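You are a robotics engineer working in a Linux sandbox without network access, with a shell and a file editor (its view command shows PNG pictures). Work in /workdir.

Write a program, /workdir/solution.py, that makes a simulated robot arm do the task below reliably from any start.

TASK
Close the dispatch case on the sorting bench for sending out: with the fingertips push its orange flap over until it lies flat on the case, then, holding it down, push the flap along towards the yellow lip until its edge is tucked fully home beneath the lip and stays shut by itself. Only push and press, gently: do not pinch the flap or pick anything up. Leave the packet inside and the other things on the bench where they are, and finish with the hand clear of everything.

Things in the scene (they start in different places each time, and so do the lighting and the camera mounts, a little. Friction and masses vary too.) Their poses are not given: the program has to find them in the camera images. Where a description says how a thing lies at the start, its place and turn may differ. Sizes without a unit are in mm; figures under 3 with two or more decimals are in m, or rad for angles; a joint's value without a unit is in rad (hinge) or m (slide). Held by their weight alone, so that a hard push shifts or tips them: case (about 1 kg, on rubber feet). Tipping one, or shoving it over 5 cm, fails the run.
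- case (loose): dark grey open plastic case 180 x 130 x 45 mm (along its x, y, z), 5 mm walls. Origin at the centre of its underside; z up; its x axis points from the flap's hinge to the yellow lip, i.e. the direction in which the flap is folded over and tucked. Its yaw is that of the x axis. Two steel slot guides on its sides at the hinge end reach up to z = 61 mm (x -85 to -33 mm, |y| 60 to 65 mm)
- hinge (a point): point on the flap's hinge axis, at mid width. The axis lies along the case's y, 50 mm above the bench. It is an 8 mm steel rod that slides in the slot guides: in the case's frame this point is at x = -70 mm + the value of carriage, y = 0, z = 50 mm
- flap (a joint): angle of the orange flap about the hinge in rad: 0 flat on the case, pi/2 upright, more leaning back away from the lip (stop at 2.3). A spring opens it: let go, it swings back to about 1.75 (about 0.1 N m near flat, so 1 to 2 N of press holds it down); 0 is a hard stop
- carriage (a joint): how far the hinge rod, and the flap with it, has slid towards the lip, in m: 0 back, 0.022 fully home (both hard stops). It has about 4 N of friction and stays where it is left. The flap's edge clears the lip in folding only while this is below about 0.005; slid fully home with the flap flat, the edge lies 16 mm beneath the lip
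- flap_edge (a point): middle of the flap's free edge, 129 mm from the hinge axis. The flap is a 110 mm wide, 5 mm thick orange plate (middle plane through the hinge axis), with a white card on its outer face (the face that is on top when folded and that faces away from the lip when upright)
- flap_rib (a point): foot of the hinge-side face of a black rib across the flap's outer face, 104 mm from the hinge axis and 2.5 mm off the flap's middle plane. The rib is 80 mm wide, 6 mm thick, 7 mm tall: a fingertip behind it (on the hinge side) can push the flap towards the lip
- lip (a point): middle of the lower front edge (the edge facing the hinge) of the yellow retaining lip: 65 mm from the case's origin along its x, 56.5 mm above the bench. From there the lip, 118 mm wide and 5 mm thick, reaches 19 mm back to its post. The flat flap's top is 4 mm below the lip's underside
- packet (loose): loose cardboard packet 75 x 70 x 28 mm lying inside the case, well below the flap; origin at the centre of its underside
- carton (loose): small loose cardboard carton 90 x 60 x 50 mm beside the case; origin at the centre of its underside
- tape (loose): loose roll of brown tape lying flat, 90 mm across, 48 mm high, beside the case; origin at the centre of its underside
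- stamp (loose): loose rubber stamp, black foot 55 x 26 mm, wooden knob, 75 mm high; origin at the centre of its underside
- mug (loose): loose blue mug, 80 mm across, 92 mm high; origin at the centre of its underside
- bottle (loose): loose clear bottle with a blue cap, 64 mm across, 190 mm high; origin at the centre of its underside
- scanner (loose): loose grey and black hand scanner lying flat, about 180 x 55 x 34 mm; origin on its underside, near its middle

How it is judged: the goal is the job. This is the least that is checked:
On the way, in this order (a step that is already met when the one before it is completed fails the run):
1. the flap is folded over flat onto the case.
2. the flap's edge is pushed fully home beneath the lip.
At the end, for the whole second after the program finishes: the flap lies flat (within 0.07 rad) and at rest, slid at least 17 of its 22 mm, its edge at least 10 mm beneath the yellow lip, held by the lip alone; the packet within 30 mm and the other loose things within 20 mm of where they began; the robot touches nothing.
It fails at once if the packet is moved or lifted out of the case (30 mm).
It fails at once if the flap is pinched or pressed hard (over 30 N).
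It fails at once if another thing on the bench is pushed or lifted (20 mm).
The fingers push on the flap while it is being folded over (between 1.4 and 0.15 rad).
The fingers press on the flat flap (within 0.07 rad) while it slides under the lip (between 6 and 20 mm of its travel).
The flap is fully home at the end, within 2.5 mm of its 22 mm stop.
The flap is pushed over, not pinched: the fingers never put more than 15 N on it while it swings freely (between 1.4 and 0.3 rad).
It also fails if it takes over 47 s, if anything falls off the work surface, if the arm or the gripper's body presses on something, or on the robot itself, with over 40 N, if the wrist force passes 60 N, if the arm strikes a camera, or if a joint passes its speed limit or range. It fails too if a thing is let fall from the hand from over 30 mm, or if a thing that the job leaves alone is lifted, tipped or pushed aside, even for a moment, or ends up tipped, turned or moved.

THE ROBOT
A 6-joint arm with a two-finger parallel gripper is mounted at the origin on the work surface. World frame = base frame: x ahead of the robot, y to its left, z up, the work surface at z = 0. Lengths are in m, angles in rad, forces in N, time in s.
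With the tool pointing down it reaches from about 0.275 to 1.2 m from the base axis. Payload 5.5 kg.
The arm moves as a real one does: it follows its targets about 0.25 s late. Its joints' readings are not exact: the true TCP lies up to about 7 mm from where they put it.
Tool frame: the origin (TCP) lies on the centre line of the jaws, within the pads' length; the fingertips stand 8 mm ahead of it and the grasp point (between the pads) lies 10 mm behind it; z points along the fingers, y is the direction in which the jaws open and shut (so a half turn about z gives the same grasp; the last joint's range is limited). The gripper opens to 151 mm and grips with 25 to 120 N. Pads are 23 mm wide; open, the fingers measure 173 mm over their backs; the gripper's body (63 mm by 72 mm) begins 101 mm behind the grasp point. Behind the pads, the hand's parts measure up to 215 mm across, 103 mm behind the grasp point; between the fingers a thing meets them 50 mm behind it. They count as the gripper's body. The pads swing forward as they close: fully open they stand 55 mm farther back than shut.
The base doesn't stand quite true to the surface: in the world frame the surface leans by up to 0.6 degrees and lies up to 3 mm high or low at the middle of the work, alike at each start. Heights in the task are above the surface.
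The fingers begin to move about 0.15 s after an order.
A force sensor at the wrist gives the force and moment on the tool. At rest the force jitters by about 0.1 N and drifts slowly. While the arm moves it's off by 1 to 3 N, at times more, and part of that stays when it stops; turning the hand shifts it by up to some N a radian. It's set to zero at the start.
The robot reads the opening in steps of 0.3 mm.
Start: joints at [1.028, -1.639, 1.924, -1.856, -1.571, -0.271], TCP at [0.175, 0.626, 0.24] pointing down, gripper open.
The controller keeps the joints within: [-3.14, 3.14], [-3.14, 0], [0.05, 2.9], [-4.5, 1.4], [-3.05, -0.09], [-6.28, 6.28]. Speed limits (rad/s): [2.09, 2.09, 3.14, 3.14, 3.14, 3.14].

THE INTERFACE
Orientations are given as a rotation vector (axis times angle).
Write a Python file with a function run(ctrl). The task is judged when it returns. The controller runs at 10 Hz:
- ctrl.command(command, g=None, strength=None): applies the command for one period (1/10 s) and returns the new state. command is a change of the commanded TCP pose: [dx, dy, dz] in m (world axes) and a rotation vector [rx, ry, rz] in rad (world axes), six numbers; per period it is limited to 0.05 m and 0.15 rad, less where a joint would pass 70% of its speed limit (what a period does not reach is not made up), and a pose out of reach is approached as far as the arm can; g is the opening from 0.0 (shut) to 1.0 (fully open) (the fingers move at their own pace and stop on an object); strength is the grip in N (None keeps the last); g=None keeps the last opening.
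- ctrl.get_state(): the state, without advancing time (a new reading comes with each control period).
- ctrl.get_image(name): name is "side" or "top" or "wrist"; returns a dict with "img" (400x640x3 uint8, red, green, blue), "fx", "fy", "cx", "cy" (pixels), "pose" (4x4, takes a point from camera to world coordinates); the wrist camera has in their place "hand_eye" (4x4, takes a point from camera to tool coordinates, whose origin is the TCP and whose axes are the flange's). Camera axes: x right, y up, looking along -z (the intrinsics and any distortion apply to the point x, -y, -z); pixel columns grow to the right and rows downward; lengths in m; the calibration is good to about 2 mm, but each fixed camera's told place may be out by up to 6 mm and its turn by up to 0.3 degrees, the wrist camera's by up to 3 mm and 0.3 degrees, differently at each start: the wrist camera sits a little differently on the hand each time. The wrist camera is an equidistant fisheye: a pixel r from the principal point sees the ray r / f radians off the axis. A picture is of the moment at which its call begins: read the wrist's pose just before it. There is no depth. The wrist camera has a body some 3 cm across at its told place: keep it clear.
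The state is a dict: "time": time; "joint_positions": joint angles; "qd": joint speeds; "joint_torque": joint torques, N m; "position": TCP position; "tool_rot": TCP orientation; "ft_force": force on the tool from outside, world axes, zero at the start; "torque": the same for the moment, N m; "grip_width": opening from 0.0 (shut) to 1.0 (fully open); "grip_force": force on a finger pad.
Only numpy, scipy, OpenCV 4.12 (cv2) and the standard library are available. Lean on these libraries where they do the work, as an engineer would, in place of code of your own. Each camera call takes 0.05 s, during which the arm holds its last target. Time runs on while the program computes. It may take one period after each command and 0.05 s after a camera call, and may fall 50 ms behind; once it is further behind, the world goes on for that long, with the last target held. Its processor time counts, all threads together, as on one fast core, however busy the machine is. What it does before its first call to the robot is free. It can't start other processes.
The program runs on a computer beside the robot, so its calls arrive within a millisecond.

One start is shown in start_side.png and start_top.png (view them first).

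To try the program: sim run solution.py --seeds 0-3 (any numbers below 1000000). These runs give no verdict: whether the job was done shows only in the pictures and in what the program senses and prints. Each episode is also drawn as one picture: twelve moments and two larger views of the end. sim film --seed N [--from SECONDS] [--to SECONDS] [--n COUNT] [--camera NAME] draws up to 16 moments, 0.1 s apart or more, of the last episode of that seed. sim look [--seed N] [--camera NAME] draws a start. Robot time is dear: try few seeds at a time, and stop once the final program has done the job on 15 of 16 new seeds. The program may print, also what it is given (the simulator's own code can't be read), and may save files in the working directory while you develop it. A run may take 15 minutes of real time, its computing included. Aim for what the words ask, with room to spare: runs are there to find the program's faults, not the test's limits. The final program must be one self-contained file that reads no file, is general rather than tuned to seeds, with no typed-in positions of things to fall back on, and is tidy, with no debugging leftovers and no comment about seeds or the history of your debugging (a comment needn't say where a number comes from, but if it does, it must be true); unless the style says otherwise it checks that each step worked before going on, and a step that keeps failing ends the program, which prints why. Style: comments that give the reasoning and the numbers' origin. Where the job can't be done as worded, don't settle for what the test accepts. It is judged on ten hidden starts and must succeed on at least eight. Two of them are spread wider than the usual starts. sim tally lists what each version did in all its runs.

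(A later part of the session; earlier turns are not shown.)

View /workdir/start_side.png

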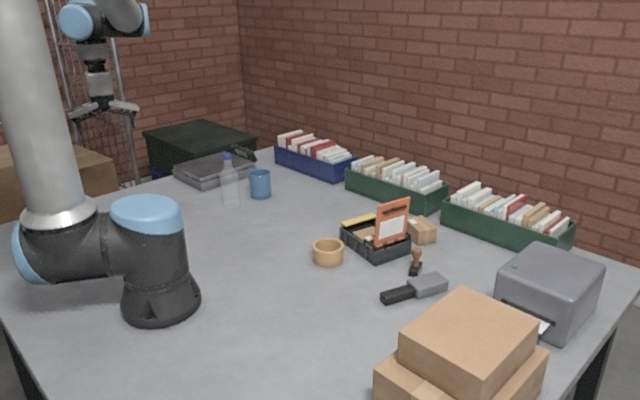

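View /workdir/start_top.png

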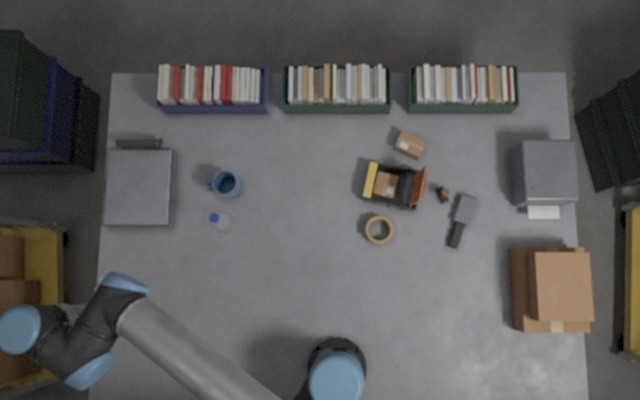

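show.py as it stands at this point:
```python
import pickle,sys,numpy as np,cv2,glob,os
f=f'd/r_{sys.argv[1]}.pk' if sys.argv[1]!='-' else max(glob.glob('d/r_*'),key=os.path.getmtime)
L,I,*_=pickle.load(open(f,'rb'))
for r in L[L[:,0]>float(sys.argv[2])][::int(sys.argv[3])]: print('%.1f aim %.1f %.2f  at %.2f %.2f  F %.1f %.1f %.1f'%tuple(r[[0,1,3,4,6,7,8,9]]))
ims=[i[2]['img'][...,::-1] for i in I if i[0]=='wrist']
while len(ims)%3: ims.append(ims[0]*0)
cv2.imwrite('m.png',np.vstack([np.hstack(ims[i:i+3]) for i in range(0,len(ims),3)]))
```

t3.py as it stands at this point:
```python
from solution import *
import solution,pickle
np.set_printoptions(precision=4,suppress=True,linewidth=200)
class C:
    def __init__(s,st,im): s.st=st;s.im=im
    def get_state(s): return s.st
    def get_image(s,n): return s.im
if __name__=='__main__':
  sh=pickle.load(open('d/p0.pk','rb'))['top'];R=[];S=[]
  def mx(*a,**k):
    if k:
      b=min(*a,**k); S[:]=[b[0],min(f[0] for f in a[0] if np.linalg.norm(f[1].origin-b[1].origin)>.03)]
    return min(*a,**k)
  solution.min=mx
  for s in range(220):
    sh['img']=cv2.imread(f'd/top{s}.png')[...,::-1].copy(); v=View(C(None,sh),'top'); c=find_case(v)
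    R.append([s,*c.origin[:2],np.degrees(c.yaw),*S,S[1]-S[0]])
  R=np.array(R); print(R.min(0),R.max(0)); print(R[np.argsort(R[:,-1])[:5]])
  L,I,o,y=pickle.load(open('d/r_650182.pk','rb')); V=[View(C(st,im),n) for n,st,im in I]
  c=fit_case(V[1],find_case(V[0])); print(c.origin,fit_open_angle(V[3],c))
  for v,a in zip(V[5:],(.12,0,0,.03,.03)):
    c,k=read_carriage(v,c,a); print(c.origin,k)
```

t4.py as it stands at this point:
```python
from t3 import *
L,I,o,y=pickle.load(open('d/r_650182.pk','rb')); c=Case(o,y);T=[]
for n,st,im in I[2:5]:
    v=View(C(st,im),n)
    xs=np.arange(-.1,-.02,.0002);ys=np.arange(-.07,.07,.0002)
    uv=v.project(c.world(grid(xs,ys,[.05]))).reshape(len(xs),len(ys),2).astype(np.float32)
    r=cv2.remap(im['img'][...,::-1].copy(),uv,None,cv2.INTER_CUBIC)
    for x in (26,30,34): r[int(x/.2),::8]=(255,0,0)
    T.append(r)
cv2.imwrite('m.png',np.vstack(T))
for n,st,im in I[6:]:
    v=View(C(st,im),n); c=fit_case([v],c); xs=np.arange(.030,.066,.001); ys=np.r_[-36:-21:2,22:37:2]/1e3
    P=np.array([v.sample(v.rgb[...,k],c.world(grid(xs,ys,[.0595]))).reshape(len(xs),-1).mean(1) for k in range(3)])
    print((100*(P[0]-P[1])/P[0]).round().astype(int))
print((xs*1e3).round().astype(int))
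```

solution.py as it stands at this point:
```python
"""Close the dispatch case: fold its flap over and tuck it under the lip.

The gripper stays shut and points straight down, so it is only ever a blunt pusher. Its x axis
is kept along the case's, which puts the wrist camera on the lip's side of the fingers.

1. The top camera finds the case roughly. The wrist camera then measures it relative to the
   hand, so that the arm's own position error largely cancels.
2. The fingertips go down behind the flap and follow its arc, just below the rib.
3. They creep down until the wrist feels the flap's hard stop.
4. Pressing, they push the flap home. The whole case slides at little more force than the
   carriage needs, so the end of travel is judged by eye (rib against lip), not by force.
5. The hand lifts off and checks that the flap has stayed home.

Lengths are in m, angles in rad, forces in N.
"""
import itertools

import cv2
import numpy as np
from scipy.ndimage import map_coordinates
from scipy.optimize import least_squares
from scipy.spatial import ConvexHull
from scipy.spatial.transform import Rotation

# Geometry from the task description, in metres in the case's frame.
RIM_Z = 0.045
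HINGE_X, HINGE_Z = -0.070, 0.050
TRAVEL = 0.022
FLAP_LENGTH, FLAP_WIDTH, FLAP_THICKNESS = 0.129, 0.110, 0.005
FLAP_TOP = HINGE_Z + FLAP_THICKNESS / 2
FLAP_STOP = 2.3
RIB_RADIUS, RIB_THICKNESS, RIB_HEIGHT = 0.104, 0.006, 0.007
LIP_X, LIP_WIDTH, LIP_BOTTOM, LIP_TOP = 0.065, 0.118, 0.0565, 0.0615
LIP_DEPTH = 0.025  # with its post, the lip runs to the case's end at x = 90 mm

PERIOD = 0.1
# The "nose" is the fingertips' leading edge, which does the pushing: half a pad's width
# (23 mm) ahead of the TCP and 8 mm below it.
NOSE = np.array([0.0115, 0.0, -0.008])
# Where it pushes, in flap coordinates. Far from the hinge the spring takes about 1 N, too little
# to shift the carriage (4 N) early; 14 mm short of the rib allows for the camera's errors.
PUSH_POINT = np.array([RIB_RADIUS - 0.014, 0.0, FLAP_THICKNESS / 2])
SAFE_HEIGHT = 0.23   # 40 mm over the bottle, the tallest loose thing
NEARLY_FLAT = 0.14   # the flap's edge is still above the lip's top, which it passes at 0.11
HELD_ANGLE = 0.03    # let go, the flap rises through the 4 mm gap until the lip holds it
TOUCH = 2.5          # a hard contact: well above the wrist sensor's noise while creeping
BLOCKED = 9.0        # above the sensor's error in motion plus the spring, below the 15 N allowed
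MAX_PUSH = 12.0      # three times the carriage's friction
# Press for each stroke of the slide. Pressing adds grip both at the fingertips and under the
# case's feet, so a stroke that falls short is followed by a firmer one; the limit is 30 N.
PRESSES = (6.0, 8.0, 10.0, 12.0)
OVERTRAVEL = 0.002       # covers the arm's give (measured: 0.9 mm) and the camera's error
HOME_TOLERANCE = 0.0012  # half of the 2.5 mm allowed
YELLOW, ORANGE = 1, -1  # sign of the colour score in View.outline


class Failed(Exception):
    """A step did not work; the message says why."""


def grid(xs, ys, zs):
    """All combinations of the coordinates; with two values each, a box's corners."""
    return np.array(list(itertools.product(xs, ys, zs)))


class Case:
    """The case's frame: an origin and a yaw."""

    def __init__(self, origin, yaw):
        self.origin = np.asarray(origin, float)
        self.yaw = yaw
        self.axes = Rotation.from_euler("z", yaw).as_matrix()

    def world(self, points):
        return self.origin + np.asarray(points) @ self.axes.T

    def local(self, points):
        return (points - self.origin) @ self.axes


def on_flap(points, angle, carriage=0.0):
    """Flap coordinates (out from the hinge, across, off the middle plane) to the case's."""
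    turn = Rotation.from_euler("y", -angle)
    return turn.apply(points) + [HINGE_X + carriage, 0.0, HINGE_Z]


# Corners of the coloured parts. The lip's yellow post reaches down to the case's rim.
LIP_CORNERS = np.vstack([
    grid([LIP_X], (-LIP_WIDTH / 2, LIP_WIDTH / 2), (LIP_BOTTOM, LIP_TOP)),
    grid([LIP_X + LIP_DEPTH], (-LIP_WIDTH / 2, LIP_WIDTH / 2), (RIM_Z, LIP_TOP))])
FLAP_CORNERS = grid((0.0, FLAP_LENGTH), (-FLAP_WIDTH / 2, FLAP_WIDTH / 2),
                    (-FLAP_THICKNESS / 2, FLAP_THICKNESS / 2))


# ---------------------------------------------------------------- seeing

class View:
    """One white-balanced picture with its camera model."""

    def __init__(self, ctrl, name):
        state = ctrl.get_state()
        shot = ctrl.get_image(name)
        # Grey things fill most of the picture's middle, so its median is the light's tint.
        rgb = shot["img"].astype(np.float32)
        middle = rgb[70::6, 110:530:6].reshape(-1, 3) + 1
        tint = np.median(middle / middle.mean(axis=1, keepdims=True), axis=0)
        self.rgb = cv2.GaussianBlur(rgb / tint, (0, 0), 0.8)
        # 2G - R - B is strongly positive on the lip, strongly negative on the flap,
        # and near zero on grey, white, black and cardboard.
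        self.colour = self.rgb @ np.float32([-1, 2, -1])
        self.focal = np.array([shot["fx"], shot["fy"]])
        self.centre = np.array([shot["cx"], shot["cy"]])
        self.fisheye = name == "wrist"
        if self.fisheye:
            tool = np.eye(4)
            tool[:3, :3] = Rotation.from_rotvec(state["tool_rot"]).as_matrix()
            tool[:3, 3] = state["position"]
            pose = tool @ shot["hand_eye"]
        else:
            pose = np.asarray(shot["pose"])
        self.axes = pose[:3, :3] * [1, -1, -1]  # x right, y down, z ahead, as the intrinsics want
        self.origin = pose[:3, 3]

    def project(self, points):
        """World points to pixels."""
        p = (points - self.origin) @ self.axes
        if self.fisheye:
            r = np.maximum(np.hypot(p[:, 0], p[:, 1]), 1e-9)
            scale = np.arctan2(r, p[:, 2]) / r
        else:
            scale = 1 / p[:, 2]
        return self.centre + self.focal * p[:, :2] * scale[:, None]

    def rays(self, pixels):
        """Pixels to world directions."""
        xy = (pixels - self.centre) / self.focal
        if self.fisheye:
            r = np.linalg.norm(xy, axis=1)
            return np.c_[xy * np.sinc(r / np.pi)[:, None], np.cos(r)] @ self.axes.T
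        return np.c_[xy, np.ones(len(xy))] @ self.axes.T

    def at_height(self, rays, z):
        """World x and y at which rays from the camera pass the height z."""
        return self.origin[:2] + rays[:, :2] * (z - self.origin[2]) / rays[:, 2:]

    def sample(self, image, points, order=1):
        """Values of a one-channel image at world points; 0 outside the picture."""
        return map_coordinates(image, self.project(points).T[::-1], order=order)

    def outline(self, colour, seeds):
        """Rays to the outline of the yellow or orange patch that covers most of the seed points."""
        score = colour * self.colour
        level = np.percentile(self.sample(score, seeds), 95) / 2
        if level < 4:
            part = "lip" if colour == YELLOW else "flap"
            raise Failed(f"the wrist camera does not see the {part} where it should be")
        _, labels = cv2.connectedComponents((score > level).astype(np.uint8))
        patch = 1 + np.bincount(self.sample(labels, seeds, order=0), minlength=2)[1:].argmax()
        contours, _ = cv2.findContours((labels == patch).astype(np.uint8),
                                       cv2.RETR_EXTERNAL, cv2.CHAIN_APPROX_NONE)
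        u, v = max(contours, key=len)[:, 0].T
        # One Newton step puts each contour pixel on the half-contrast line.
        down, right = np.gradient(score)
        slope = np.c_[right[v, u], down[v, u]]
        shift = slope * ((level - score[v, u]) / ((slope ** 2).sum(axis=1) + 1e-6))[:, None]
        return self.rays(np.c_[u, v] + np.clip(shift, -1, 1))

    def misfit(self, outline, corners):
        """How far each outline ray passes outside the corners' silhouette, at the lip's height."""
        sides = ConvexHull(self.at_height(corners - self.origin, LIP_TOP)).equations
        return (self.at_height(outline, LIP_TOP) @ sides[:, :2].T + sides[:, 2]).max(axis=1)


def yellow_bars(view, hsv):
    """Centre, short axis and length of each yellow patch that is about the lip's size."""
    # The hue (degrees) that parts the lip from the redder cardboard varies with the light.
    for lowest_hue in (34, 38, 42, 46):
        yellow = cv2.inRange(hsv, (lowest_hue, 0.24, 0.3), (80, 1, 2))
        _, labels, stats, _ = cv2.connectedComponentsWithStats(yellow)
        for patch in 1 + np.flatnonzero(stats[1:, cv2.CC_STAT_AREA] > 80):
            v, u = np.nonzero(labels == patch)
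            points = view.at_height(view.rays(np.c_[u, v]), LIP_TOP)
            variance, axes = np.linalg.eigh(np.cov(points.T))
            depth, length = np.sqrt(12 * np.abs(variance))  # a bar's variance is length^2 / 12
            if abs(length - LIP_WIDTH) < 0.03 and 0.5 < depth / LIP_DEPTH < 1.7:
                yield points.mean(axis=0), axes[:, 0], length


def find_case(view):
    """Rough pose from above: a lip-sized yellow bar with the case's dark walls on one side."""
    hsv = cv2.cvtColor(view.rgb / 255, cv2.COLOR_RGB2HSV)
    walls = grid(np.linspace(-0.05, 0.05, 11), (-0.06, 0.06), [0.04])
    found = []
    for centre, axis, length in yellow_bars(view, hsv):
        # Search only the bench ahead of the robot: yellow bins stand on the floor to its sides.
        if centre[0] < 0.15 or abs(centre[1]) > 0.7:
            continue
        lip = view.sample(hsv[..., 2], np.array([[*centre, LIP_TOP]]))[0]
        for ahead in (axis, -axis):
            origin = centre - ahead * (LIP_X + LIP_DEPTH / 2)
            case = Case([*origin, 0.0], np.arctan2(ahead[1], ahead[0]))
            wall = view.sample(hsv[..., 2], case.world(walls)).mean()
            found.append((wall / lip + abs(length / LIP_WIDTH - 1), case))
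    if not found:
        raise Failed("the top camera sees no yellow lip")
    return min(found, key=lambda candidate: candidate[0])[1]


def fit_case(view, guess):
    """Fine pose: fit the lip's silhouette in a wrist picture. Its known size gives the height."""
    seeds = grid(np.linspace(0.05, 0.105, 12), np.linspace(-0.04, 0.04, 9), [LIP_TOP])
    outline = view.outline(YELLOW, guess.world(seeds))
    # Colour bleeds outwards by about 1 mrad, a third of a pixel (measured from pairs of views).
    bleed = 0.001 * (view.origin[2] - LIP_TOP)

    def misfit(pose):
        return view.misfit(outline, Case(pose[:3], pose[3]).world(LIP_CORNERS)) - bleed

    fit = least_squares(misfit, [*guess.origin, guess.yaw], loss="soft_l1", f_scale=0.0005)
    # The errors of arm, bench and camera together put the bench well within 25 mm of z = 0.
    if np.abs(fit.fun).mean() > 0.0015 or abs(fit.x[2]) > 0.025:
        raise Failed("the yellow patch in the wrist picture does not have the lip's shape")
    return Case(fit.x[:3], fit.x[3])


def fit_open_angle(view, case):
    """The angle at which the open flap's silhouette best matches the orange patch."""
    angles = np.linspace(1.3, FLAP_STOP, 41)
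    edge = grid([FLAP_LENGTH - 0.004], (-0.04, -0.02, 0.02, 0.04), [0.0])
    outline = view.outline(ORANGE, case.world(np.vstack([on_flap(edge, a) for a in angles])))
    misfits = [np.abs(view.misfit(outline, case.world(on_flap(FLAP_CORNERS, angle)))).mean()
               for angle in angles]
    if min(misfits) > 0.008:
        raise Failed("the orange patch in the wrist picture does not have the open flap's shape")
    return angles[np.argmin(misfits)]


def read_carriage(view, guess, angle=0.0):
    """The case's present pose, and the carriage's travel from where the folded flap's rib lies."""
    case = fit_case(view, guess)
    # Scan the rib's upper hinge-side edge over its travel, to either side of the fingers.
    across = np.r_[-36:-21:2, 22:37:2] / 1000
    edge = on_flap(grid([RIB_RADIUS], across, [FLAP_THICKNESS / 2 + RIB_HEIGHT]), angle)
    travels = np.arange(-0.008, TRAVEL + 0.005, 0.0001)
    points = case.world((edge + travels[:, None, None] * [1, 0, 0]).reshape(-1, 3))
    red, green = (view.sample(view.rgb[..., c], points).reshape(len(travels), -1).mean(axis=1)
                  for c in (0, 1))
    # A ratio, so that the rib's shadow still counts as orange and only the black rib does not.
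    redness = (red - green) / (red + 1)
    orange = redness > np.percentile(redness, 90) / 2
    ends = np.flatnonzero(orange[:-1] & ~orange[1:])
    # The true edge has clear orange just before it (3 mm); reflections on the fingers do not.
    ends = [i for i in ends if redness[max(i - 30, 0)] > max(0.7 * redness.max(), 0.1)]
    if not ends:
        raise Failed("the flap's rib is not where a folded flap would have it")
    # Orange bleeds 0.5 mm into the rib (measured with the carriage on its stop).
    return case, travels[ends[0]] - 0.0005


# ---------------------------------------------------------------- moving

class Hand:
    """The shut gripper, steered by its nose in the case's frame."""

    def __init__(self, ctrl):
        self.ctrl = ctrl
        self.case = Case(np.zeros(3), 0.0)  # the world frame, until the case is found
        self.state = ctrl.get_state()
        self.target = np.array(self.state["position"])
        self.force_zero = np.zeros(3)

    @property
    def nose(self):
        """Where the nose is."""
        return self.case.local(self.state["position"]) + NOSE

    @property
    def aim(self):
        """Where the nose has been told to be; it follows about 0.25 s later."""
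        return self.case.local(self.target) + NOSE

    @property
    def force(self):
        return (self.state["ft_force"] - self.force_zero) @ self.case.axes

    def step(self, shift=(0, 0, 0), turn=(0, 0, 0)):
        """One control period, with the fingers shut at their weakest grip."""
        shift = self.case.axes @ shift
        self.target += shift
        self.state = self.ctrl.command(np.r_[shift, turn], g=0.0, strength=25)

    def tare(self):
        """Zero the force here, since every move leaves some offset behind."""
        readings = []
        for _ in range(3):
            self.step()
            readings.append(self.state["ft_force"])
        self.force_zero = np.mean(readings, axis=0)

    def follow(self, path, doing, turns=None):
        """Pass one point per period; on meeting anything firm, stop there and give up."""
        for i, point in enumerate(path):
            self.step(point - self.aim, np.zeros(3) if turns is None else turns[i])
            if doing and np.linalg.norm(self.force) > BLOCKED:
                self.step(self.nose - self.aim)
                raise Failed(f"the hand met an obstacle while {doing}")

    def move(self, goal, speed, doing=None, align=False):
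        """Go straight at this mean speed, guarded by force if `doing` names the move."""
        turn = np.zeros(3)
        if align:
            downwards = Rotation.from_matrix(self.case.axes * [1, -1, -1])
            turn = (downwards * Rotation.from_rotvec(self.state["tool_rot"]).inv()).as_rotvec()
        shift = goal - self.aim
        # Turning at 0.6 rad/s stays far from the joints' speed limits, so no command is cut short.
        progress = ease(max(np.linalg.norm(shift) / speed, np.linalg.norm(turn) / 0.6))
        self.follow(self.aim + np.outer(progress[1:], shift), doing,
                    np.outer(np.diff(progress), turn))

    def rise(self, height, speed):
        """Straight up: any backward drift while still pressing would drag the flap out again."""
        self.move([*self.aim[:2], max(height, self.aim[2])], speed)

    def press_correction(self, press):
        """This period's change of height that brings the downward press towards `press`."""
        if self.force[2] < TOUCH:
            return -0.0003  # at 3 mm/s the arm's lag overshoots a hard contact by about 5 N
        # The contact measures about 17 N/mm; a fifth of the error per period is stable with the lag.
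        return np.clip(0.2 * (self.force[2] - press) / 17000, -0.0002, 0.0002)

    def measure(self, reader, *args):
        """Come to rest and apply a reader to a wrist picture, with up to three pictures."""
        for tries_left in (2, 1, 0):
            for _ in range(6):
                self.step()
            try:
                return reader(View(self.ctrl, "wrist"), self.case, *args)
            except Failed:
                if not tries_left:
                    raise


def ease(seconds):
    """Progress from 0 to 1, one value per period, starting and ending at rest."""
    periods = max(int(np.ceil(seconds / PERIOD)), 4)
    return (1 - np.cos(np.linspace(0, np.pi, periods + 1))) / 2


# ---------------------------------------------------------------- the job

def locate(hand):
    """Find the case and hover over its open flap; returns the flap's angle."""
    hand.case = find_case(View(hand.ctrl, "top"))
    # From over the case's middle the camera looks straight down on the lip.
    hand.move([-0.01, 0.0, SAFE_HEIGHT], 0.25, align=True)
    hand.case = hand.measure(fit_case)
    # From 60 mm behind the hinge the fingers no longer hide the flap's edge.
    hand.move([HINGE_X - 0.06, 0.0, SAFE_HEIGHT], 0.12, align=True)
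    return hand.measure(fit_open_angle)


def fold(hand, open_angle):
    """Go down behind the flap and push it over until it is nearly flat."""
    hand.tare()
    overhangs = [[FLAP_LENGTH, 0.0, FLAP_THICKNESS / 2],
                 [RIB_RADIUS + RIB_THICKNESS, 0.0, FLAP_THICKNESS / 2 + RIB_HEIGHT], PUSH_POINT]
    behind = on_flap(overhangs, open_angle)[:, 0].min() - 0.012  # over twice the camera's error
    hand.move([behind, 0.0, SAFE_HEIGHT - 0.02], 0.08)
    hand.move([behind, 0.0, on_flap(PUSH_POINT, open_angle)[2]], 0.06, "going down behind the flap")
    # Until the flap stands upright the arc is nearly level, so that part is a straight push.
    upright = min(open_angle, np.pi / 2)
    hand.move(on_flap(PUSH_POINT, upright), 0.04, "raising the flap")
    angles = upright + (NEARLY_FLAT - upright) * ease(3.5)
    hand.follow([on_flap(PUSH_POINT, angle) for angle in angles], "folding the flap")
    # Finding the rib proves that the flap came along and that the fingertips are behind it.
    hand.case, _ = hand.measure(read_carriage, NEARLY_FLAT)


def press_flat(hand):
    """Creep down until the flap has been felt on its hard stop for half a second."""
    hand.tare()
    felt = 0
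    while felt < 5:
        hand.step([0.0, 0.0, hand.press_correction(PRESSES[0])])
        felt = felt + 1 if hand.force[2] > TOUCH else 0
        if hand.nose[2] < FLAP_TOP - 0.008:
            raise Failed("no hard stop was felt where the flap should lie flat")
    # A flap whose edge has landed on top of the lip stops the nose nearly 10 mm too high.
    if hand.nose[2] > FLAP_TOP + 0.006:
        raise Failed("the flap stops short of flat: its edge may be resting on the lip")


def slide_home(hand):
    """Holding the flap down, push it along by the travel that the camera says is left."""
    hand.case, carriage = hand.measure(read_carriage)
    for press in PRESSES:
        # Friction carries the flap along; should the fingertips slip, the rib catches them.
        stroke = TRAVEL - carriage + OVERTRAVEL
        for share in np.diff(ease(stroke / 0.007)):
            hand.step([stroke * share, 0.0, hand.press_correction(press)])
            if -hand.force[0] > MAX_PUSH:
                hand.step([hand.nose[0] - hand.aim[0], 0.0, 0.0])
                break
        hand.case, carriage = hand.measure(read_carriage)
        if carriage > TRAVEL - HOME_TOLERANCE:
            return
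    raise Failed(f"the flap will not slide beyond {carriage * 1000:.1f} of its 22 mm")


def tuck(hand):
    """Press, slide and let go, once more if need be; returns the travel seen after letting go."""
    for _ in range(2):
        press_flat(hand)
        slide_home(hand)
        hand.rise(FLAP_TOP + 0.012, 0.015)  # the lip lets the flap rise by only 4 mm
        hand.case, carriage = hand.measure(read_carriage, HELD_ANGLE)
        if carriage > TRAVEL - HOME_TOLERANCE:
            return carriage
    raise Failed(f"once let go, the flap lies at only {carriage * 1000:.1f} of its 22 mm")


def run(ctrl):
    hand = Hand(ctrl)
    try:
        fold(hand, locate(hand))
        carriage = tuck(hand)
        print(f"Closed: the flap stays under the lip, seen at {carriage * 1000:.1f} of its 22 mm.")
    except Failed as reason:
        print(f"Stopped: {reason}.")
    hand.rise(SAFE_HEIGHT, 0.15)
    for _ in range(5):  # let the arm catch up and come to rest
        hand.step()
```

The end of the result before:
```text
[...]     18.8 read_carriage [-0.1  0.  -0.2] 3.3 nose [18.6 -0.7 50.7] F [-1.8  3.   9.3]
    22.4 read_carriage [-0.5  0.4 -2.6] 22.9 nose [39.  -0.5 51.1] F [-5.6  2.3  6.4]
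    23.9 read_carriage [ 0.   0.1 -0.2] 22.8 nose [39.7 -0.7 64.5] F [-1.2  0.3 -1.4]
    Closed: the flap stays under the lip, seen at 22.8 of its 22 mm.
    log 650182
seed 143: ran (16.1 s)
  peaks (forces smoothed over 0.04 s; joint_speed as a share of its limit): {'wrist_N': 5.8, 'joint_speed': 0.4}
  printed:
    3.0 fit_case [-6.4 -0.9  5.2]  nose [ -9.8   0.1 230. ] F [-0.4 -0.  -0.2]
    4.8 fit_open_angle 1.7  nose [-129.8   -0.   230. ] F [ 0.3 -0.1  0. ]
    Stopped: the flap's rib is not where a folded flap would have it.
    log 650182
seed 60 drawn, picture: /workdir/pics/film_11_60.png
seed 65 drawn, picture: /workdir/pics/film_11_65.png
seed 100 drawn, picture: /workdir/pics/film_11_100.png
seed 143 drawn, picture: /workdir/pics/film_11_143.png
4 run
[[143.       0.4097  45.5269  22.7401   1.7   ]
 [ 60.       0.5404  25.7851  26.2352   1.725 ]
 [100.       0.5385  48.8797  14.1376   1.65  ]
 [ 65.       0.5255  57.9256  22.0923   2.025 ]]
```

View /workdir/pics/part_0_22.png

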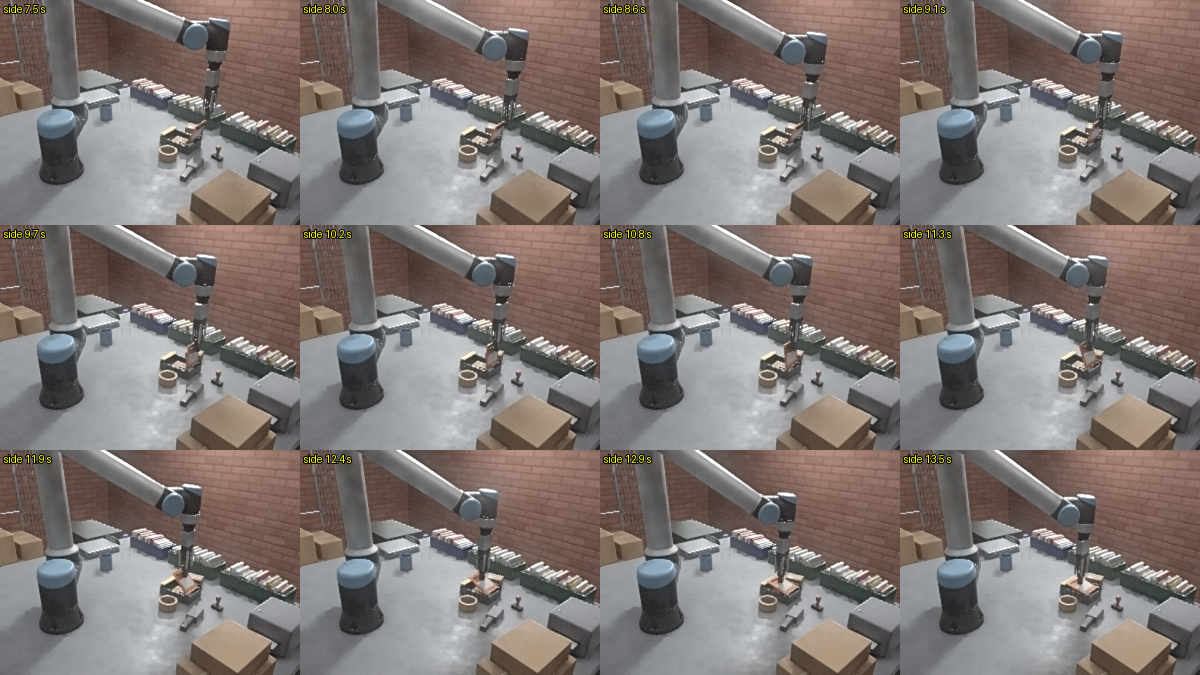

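```bash
cd /workdir; sed -i "s/int(I\[0\]\[2\]\['cx'\]\*1e6)/int(abs(I[0][2]['pose'][0,3])*1e9)/" wrap.txt; python3 -c "
import pickle
L,I,o,y=pickle.load(open('d/r_650182.pk','rb'));print(L[-1,0],o)"; cp d/r_650182.pk d/r_keep.pk; cat solution.py wrap.txt > dev.py; sim run dev.py --seeds 60; python3 show.py - 7.5 2
```

View /workdir/m.png

```text
28.75 [ 0.51190261 -0.01237016  0.00443882]
seed 60: ran (16.6 s)
  peaks (forces smoothed over 0.04 s; joint_speed as a share of its limit): {'wrist_N': 5.57, 'joint_speed': 0.39}
  printed:
    3.6 fit_case [ 3.4 -0.1  3.4]  nose [ -9.8   0.  230. ] F [ 0.3 -0.6 -0.1]
    5.3 fit_open_angle 1.7  nose [-129.7   -0.   230. ] F [ 0.5 -0.7 -0.1]
    Stopped: the flap's rib is not where a folded flap would have it.
    log 654566
seed 60 drawn, picture: /workdir/pics/film_12_60.png
1 run
7.5 aim -97.3 139.20  at -103.91 140.05  F -0.5 0.2 -0.2
7.8 aim -86.2 139.56  at -97.70 139.42  F -0.0 0.9 0.5
8.0 aim -76.4 139.87  at -88.10 139.63  F -0.9 -0.1 -0.1
8.2 aim -72.5 140.00  at -79.04 139.89  F -0.4 -0.3 -0.3
8.3 aim -72.2 140.01  at -74.32 140.00  F 0.1 -0.1 0.4
8.6 aim -70.2 140.03  at -72.50 140.06  F -0.5 0.3 0.3
8.8 aim -66.1 139.95  at -70.33 140.06  F -0.5 0.6 0.5
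8.9 aim -60.2 139.50  at -66.55 139.93  F -1.1 -0.3 0.2
9.2 aim -52.7 138.36  at -61.02 139.50  F -1.4 -0.2 0.3
9.3 aim -44.0 136.18  at -53.89 138.42  F -0.8 -0.0 0.2
9.6 aim -34.4 132.70  at -45.50 136.43  F -0.3 0.2 0.5
9.8 aim -24.6 127.75  at -36.21 133.17  F -2.4 0.7 0.7
9.9 aim -15.1 121.37  at -26.63 128.46  F -1.3 0.6 -0.2
10.2 aim -6.4 113.77  at -17.23 122.40  F -1.6 0.2 -0.3
10.3 aim 1.0 105.35  at -8.51 115.09  F -0.9 0.0 1.4
10.6 aim 7.0 96.61  at -0.92 106.93  F -2.5 -0.3 0.9
10.8 aim 11.6 88.12  at 5.34 98.40  F -1.1 0.4 0.3
10.9 aim 14.7 80.40  at 10.16 89.98  F -1.4 0.4 0.1
11.2 aim 16.8 73.93  at 13.63 82.24  F -1.8 0.5 0.7
11.3 aim 18.0 69.07  at 15.94 75.62  F -2.7 0.3 1.0
11.6 aim 18.6 66.05  at 17.36 70.53  F -1.8 -0.1 1.2
11.8 aim 18.8 65.03  at 18.14 67.22  F -1.5 0.5 1.0
11.9 aim 18.8 65.03  at 18.45 65.72  F -1.7 0.2 1.0
12.2 aim 18.8 65.03  at 18.51 65.35  F -1.6 0.3 1.3
12.3 aim 18.8 65.03  at 18.54 65.23  F -1.7 0.2 1.3
12.6 aim 18.8 65.03  at 18.53 65.22  F -1.5 0.3 1.1
12.8 aim 18.8 65.03  at 18.54 65.20  F -1.7 0.2 1.2
13.0 aim 18.8 65.03  at 18.53 65.23  F -1.6 0.1 1.2
13.2 aim 18.8 65.03  at 18.53 65.21  F -1.6 0.1 1.2
13.4 aim 18.8 65.03  at 18.55 65.22  F -1.5 0.2 1.2
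13.7 aim 18.8 65.03  at 18.52 65.23  F -1.5 0.1 1.2
13.9 aim 18.8 78.13  at 18.69 66.49  F -0.8 0.6 -0.1
14.1 aim 18.8 113.25  at 18.74 79.23  F -0.5 -0.4 -0.6
14.3 aim 18.8 159.26  at 18.14 109.52  F -5.7 -0.4 -4.1
14.5 aim 18.8 201.53  at 17.99 150.96  F -0.2 0.1 -0.2
14.7 aim 18.8 226.66  at 17.97 191.21  F -0.1 -0.1 0.0
14.9 aim 18.8 230.00  at 18.25 217.64  F -1.7 0.8 1.1
15.1 aim 18.8 230.00  at 18.58 227.11  F -0.4 0.2 0.8
15.3 aim 18.8 230.00  at 18.70 229.36  F -0.6 0.3 -0.1
```

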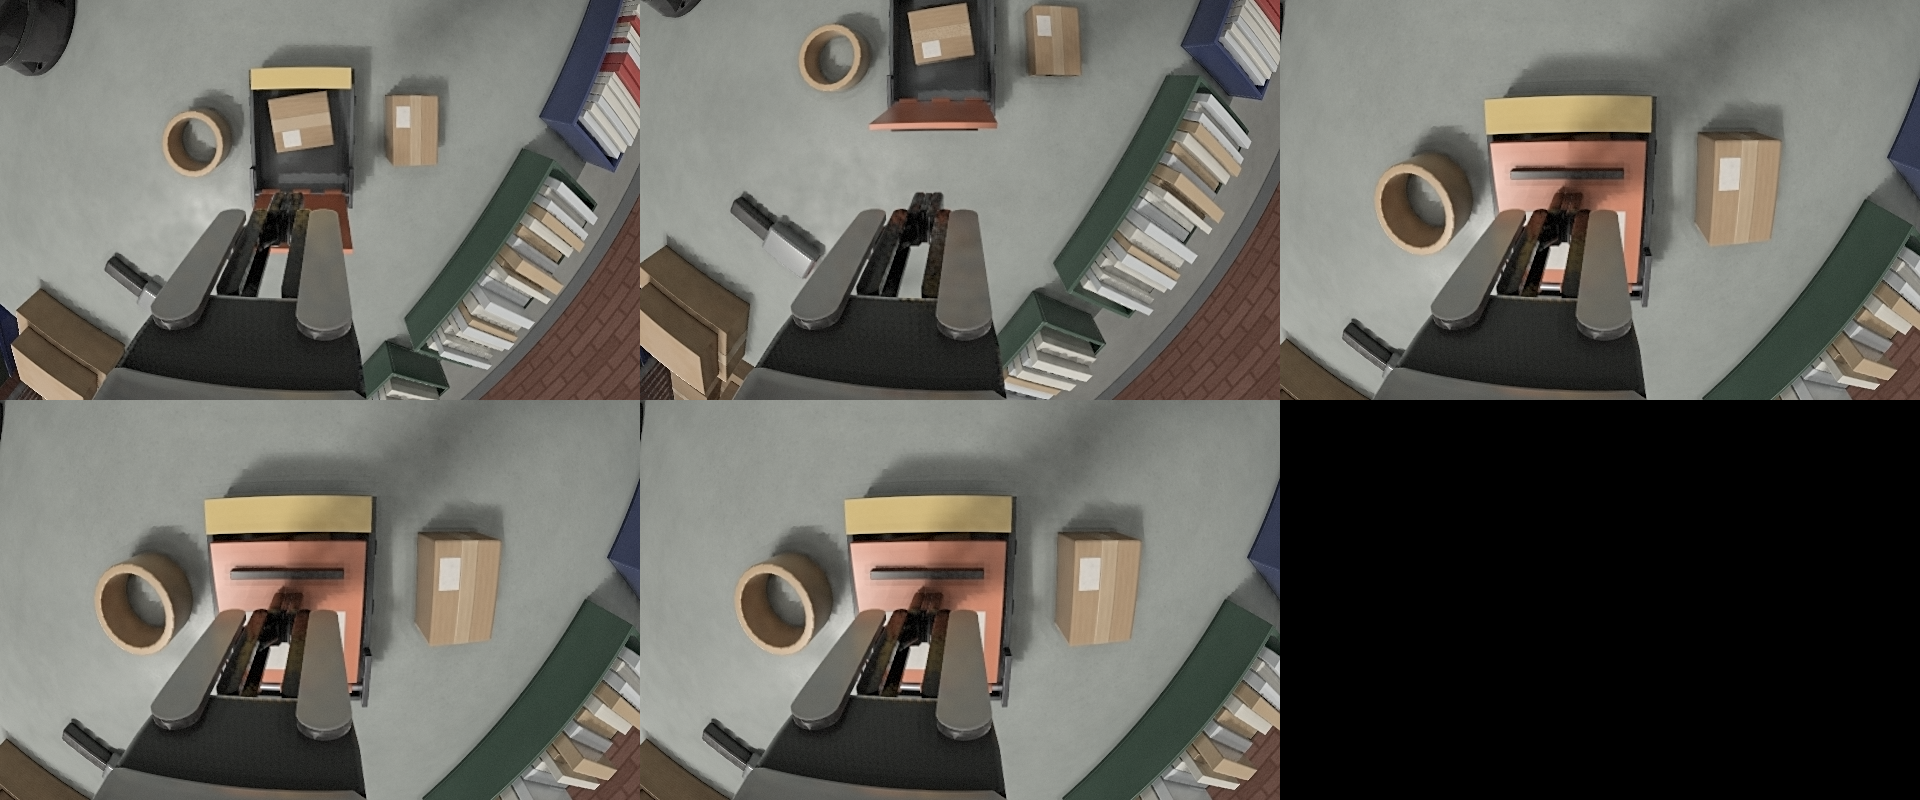

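```bash
cd /workdir; cat > t7.py <<'E'
from t3 import *
import glob
np.set_printoptions(linewidth=250)
T=[]
for f in sorted(glob.glob('d/r_[0-9]*')):
  L,I,o,y=pickle.load(open(f,'rb')); c=Case(o,y)
  for (n,st,im),a in zip(I[3:],(.14,0,0,.03) if len(I)>6 else (.14,)):
    v=View(C(st,im),n); c=fit_case(v,c); tr=np.arange(-8,30)/1e3; ys=np.r_[-36:-21:2,22:37:2]/1e3
    e=on_flap(grid([.104],ys,[.0095]),a); p=c.world((e+tr[:,None,None]*[1,0,0]).reshape(-1,3))
    P=np.array([v.sample(v.rgb[...,k],p).reshape(len(tr),-1).mean(1) for k in range(3)])
    print(f,a)
    for r in (tr*1e3,P[0],P[0]-P[1],100*(P[0]-P[1])/P[0]): print(''.join('%4.0f'%x for x in r))
    xs=np.arange(0.01,.1,.0002);ys=np.arange(-.065,.065,.0002)
    uv=v.project(c.world(grid(xs,ys,[e[0,2]]))).reshape(len(xs),len(ys),2).astype(np.float32)
    r=cv2.remap(im['img'][...,::-1].copy(),uv,None,cv2.INTER_CUBIC)
    for x in (34,56,65): r[int((x-10)/.2),::10]=(255,0,0)
    T.append(r)
while len(T)%3:T.append(T[0]*0)
cv2.imwrite('m.png',np.vstack([np.hstack(T[i:i+3]) for i in range(0,len(T),3)]))
E
python3 t7.py
```

View /workdir/m.png

```text
d/r_650182.pk 0.14
  -8  -7  -6  -5  -4  -3  -2  -1   0   1   2   3   4   5   6   7   8   9  10  11  12  13  14  15  16  17  18  19  20  21  22  23  24  25  26  27  28  29
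 188 184 178 171 168 164 148 115  95  92  92  89  70  46  45  60  78  94 120 147 161 165 167 167 168 170 170 171 171 172 174 175 176 164 130  99  66  41
  53  52  51  50  47  42  33  22  12   6   3   4   8  13  18  23  27  32  37  42  45  47  48  49  49  49  50  50  50  51  51  51  49  45  38  28  18  11
  28  28  29  29  28  26  23  19  13   6   4   5  11  28  40  37  35  35  31  28  28  28  29  29  29  29  29  29  29  29  29  29  28  27  29  29  28  28
d/r_650182.pk 0
  -8  -7  -6  -5  -4  -3  -2  -1   0   1   2   3   4   5   6   7   8   9  10  11  12  13  14  15  16  17  18  19  20  21  22  23  24  25  26  27  28  29
 135 106  94  92  93  90  71  48  45  58  75  89 110 138 156 164 167 167 168 170 171 172 173 173 174 176 177 178 174 146 112  85  54  40  36  33  32  39
  29  19  10   5   4   5   8  13  17  22  26  31  36  40  44  46  48  49  49  49  50  50  51  51  51  52  51  50  47  41  33  24  16  11   8   7   7   7
  21  18  11   6   4   5  11  27  38  38  35  35  33  29  28  28  29  29  29  29  29  29  29  29  29  29  29  28  27  28  29  28  30  28  23  22  21  19
d/r_650182.pk 0
  -8  -7  -6  -5  -4  -3  -2  -1   0   1   2   3   4   5   6   7   8   9  10  11  12  13  14  15  16  17  18  19  20  21  22  23  24  25  26  27  28  29
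 134 106  94  92  92  89  70  48  46  59  75  89 110 138 156 164 167 167 168 170 171 172 173 173 174 175 177 178 174 146 113  84  53  40  36  33  32  39
  29  19  10   5   4   5   8  13  17  22  26  31  36  40  43  46  48  48  49  49  50  50  50  51  51  52  51  50  47  41  33  24  16  11   9   7   7   7
  21  18  11   6   4   5  12  27  38  37  35  35  32  29  28  28  29  29  29  29  29  29  29  29  29  29  29  28  27  28  29  28  30  27  24  22  22  19
d/r_650182.pk 0.03
  -8  -7  -6  -5  -4  -3  -2  -1   0   1   2   3   4   5   6   7   8   9  10  11  12  13  14  15  16  17  18  19  20  21  22  23  24  25  26  27  28  29
 185 184 183 182 181 178 173 165 154 148 142 121  88  69  64  64  62  55  66  93 104 104 109 119 135 152 155 153 153 154 155 156 157 158 156 150 135  95
  57  57  57  56  56  55  54  52  50  46  40  30  19  10   4   4   7  13  22  29  34  36  39  41  44  47  49  50  50  50  51  51  51  51  50  47  40  30
  31  31  31  31  31  31  31  32  32  31  28  25  22  14   7   6  11  24  33  31  32  35  36  35  33  31  31  33  33  33  33  33  33  32  32  31  30  32
d/r_654566.pk 0.14
  -8  -7  -6  -5  -4  -3  -2  -1   0   1   2   3   4   5   6   7   8   9  10  11  12  13  14  15  16  17  18  19  20  21  22  23  24  25  26  27  28  29
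 173 173 173 170 164 157 154 153 146 121 102  97  96  97  91  66  50  73 111 135 154 167 176 180 180 180 180 180 179 179 179 180 180 181 180 157  97  51
  47  47  46  45  44  43  41  39  33  24  15   8   5   5   8  13  20  27  33  38  43  46  48  50  51  51  51  51  52  52  52  52  52  52  50  44  34  22
  27  27  27  27  27  27  27  25  23  20  14   8   5   5   9  20  39  37  30  28  28  28  28  28  28  28  28  29  29  29  29  29  29  29  28  28  35  42
```

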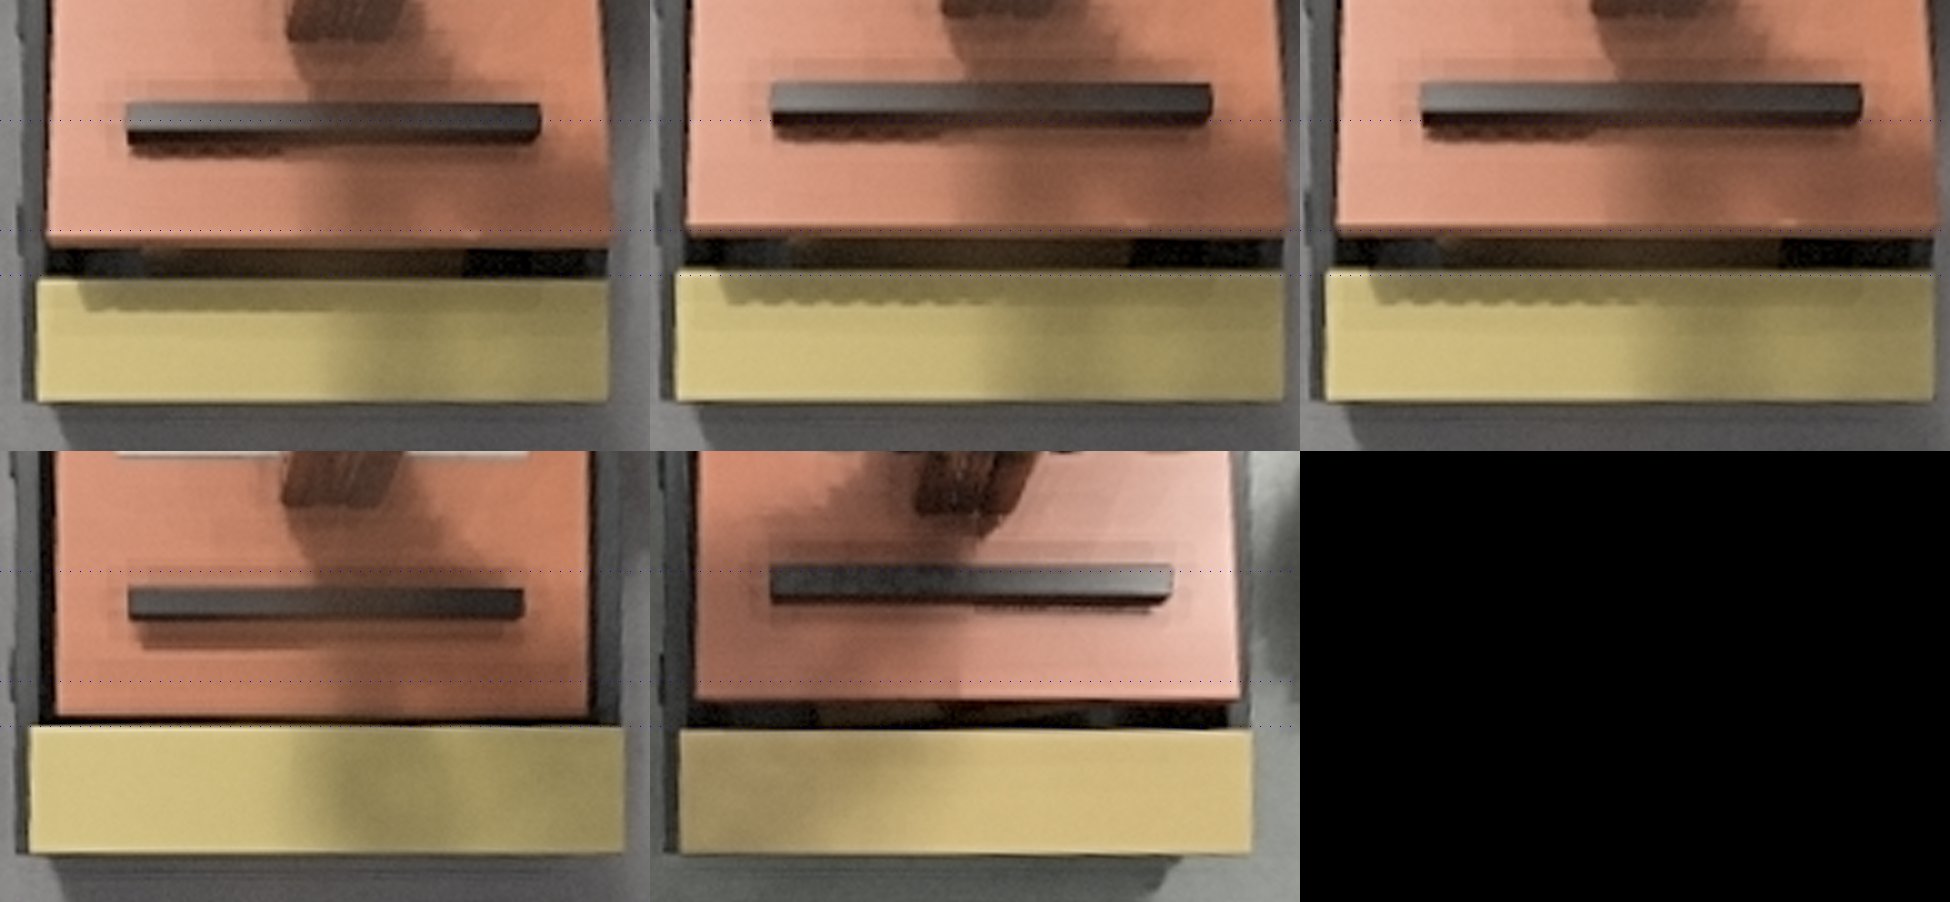

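```bash
cd /workdir; python3 - <<'E'
s=open('solution.py').read()
def rep(a,b):
    global s
    assert s.count(a)==1,a
    s=s.replace(a,b)
a=s.index("    orange = redness >"); b=s.index("\n\n# ---------------------------------------------------------------- moving")
s=s[:a]+'''    level = np.percentile(redness, 80)  # plain orange fills at least a quarter of the scan
    orange = redness > level / 2
    ends = np.flatnonzero(orange[:-1] & ~orange[1:])
    # The true edge has clear orange 3 mm before it; reflections on the fingers do not.
    ends = [i for i in ends if redness[max(i - 30, 0)] > max(0.65 * level, 0.06)]
    if not ends:
        raise Failed("the flap's rib is not where a folded flap would have it")
    # Orange bleeds about 1 mm into the rib (measured with the carriage on its stop).
    return case, travels[ends[0]] - 0.001
'''+s[b:]
rep("np.arange(-0.008, TRAVEL","np.arange(-0.010, TRAVEL")
rep('''        level = np.percentile(self.sample(score, seeds), 95) / 2
        if level < 4:
''','''        full = np.percentile(self.sample(score, seeds), 95)
        if full < 8:
''')
rep('''        _, labels = cv2.connectedComponents((score > level).astype(np.uint8))
''','''        # The edge lies at half of the nearby colour, so that shadow or glare doesn't shrink it.
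        level = np.maximum(cv2.dilate(score, np.ones((9, 9), np.uint8)), 0.6 * full) / 2
        _, labels = cv2.connectedComponents((score > level).astype(np.uint8))
''')
rep("((level - score[v, u]) /","((level - score)[v, u] /")
rep('''    angles = upright + (NEARLY_FLAT - upright) * ease(3.5)
    hand.follow([on_flap(PUSH_POINT, angle) for angle in angles], "folding the flap")
''','''    # On the way down the nose drifts 6 mm towards the hinge. Its friction then draws the carriage
    # back rather than forward, where the edge would no longer clear the lip.
    arc = [on_flap(PUSH_POINT - [0.006 * done, 0.0, 0.0], upright + (NEARLY_FLAT - upright) * done)
           for done in ease(3.5)]
    hand.follow(arc, "folding the flap")
''')
rep('''    """Creep down until the flap has been felt on its hard stop for half a second."""''','''    """Creep down until the flap is felt on its hard stop for 0.5 s; returns the carriage's travel."""''')
rep('''    # A flap whose edge has landed on top of the lip stops the nose nearly 10 mm too high.
    if hand.nose[2] > FLAP_TOP + 0.006:
        raise Failed("the flap stops short of flat: its edge may be resting on the lip")
''','''    hand.case, carriage = hand.measure(read_carriage)
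    # With the carriage too far forward the edge lands on the lip and stops the nose 9 mm high.
    if hand.nose[2] > FLAP_TOP + 0.006:
        raise Failed("the flap stops short of flat: its edge may be resting on the lip")
    return carriage
''')
rep('''def slide_home(hand):
    """Holding the flap down, push it along by the travel that the camera says is left."""
    hand.case, carriage = hand.measure(read_carriage)
''','''def slide_home(hand, carriage):
    """Holding the flap down, push it along by the travel that the camera says is left."""
''')
rep('''        press_flat(hand)
        slide_home(hand)
        hand.rise(FLAP_TOP + 0.012, 0.015)  # the lip lets the flap rise by only 4 mm
''','''        slide_home(hand, press_flat(hand))
        hand.let_go()
''')
rep('''    def rise(self, height, speed):
        """Straight up: any backward drift while still pressing would drag the flap out again."""
        self.move([*self.aim[:2], max(height, self.aim[2])], speed)
''','''    def let_go(self):
        """Rise straight up, since drifting back while still pressing would drag the flap out."""
        clear = FLAP_TOP + 0.012  # the lip lets the flap rise by only 4 mm
        self.move([*self.aim[:2], max(clear, self.aim[2])], 0.015)

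    def withdraw(self):
        """Go up clear of everything, slanting to the hinge lest an open flap's rib snag the nose."""
        self.let_go()
        up = max(SAFE_HEIGHT - self.aim[2], 0.0)
        back = np.clip(self.aim[0] - HINGE_X, 0.0, up)
        self.move(self.aim + [-back, 0.0, up], 0.12)
        for _ in range(5):  # let the arm catch up and come to rest
            self.step()
''')
s=s[:s.index("    hand.rise(SAFE_HEIGHT")]+"    hand.withdraw()\n"
open('solution.py','w').write(s)
E
cat > t8.py <<'E'
from t3 import *
import glob
for f in sorted(glob.glob('d/r_[0-9]*')):
  L,I,o,y=pickle.load(open(f,'rb')); V=[View(C(st,im),n) for n,st,im in I]
  c=fit_case(V[1],find_case(V[0])); print(f,c.origin,fit_open_angle(V[2],c))
  for v,a in zip(V[3:],(.14,.14,.14,0,0,.03)):
    c,k=read_carriage(v,c,a); print(c.origin,round(k*1e3,1))
for f in glob.glob('d/p1_*'):
  d=pickle.load(open(f,'rb')); c=fit_case(View(C(d[1][1],d[1][0]),'wrist'),find_case(View(C(None,d[0]),'top'))); print(c.origin,fit_open_angle(View(C(d[3][1],d[3][0]),'wrist'),c))
E
python3 t8.py; cat solution.py wrap.txt > dev.py; sim run dev.py --seeds 60,100,143
```

```text
d/r_650182.pk [ 0.5125 -0.0113  0.0102] 1.9749999999999999
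[ 0.5123 -0.0117  0.0082] 0.1
[ 0.5123 -0.0117  0.0083] 0.1
[ 0.5123 -0.0117  0.0083] 0.1
[ 0.5121 -0.0116  0.0079] 2.8
[ 0.512  -0.012   0.0063] 23.0
[ 0.5118 -0.012   0.0063] 22.9
d/r_654566.pk [0.5407 0.0223 0.0089] 1.6749999999999998
[0.5403 0.0218 0.0047] 1.7
[0.5403 0.0218 0.0044] 1.6
[0.5403 0.0218 0.0046] 1.6
[0.6235 0.0004 0.0104] 1.825
[ 0.5429 -0.0326  0.0094] 1.7999999999999998
seed 60: ran (28.05 s)
  peaks (forces smoothed over 0.04 s; joint_speed as a share of its limit): {'wrist_N': 10.84, 'joint_speed': 0.39}
  printed:
    3.6 fit_case [ 3.2 -0.6  8.9]  nose [ -9.8   0.  230. ] F [ 0.3 -0.6 -0.1]
    5.3 fit_open_angle 1.6749999999999998  nose [-129.7   -0.   230. ] F [ 0.5 -0.6 -0.2]
    12.3 read_carriage [-0.1  0.8 -3.6] -1.3 nose [12.9 -0.  64.3] F [0.7 0.1 1.7]
    18.7 read_carriage [-0.1 -0.4 -0.1] 0.1 nose [12.9 -1.1 53.2] F [2.8 2.  8.8]
    22.9 read_carriage [ 0.4  0.1 -3.5] 21.7 nose [35.9 -0.9 53.6] F [-7.   1.2  4.4]
    24.1 read_carriage [-0.1 -0.3  0.2] 21.7 nose [36.6 -0.5 64.5] F [-1.4 -0.2 -1.7]
    Closed: the flap stays under the lip, seen at 21.7 of its 22 mm.
    log 654566
seed 100: ran (28.15 s)
  peaks (forces smoothed over 0.04 s; joint_speed as a share of its limit): {'wrist_N': 11.7, 'joint_speed': 0.37}
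  printed:
    3.2 fit_case [ 9.  -1.  11.2]  nose [ -9.9   0.2 230. ] F [0.6 0.3 0.3]
    4.9 fit_open_angle 1.6  nose [-129.7   -0.   230. ] F [0.1 0.2 0.4]
    11.8 read_carriage [ 0.5  0.2 -1.8] -0.2 nose [13.  -0.2 64.4] F [ 1.4 -0.3  1.1]
    18.9 read_carriage [-0.   0.  -0.2] 2.9 nose [12.6 -0.6 49.5] F [-1.7  3.3  9.8]
    22.6 read_carriage [-0.2  0.4 -1.7] 22.7 nose [33.1 -0.5 50. ] F [-7.3  1.9  6.7]
    24.2 read_carriage [ 0.1  0.  -1.4] 22.3 nose [33.6 -0.5 64.4] F [-1.4  0.2 -1.6]
    Closed: the flap stays under the lip, seen at 22.3 of its 22 mm.
    log 183840
seed 143: ran (26.15 s)
  peaks (forces smoothed over 0.04 s; joint_speed as a share of its limit): {'wrist_N': 11.77, 'joint_speed': 0.4}
  printed:
    3.0 fit_case [-6.4 -1.   6.3]  nose [ -9.8   0.1 230. ] F [-0.4 -0.  -0.2]
    4.8 fit_open_angle 1.7  nose [-129.8   -0.   230. ] F [ 0.3 -0.1  0. ]
    11.8 read_carriage [ 0.2 -0.4 -1.2] 2.0 nose [12.9 -0.1 64.3] F [ 1.  -0.1  2. ]
    17.2 read_carriage [ 0.2 -0.1 -0.2] 2.6 nose [12.7  0.  53.8] F [2.  3.6 9.1]
    20.9 read_carriage [ 0.1 -0.1 -1.7] 22.2 nose [33.1  0.  54.4] F [-8.   1.7  5. ]
    22.2 read_carriage [-0.   0.  -0.4] 22.1 nose [33.7  0.6 64.4] F [-1.3  0.2 -2. ]
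    Closed: the flap stays under the lip, seen at 22.1 of its 22 mm.
    log 642031
seed 60 drawn, picture: /workdir/pics/film_15_60.png
seed 100 drawn, picture: /workdir/pics/film_15_100.png
seed 143 drawn, picture: /workdir/pics/film_15_143.png
3 run
```

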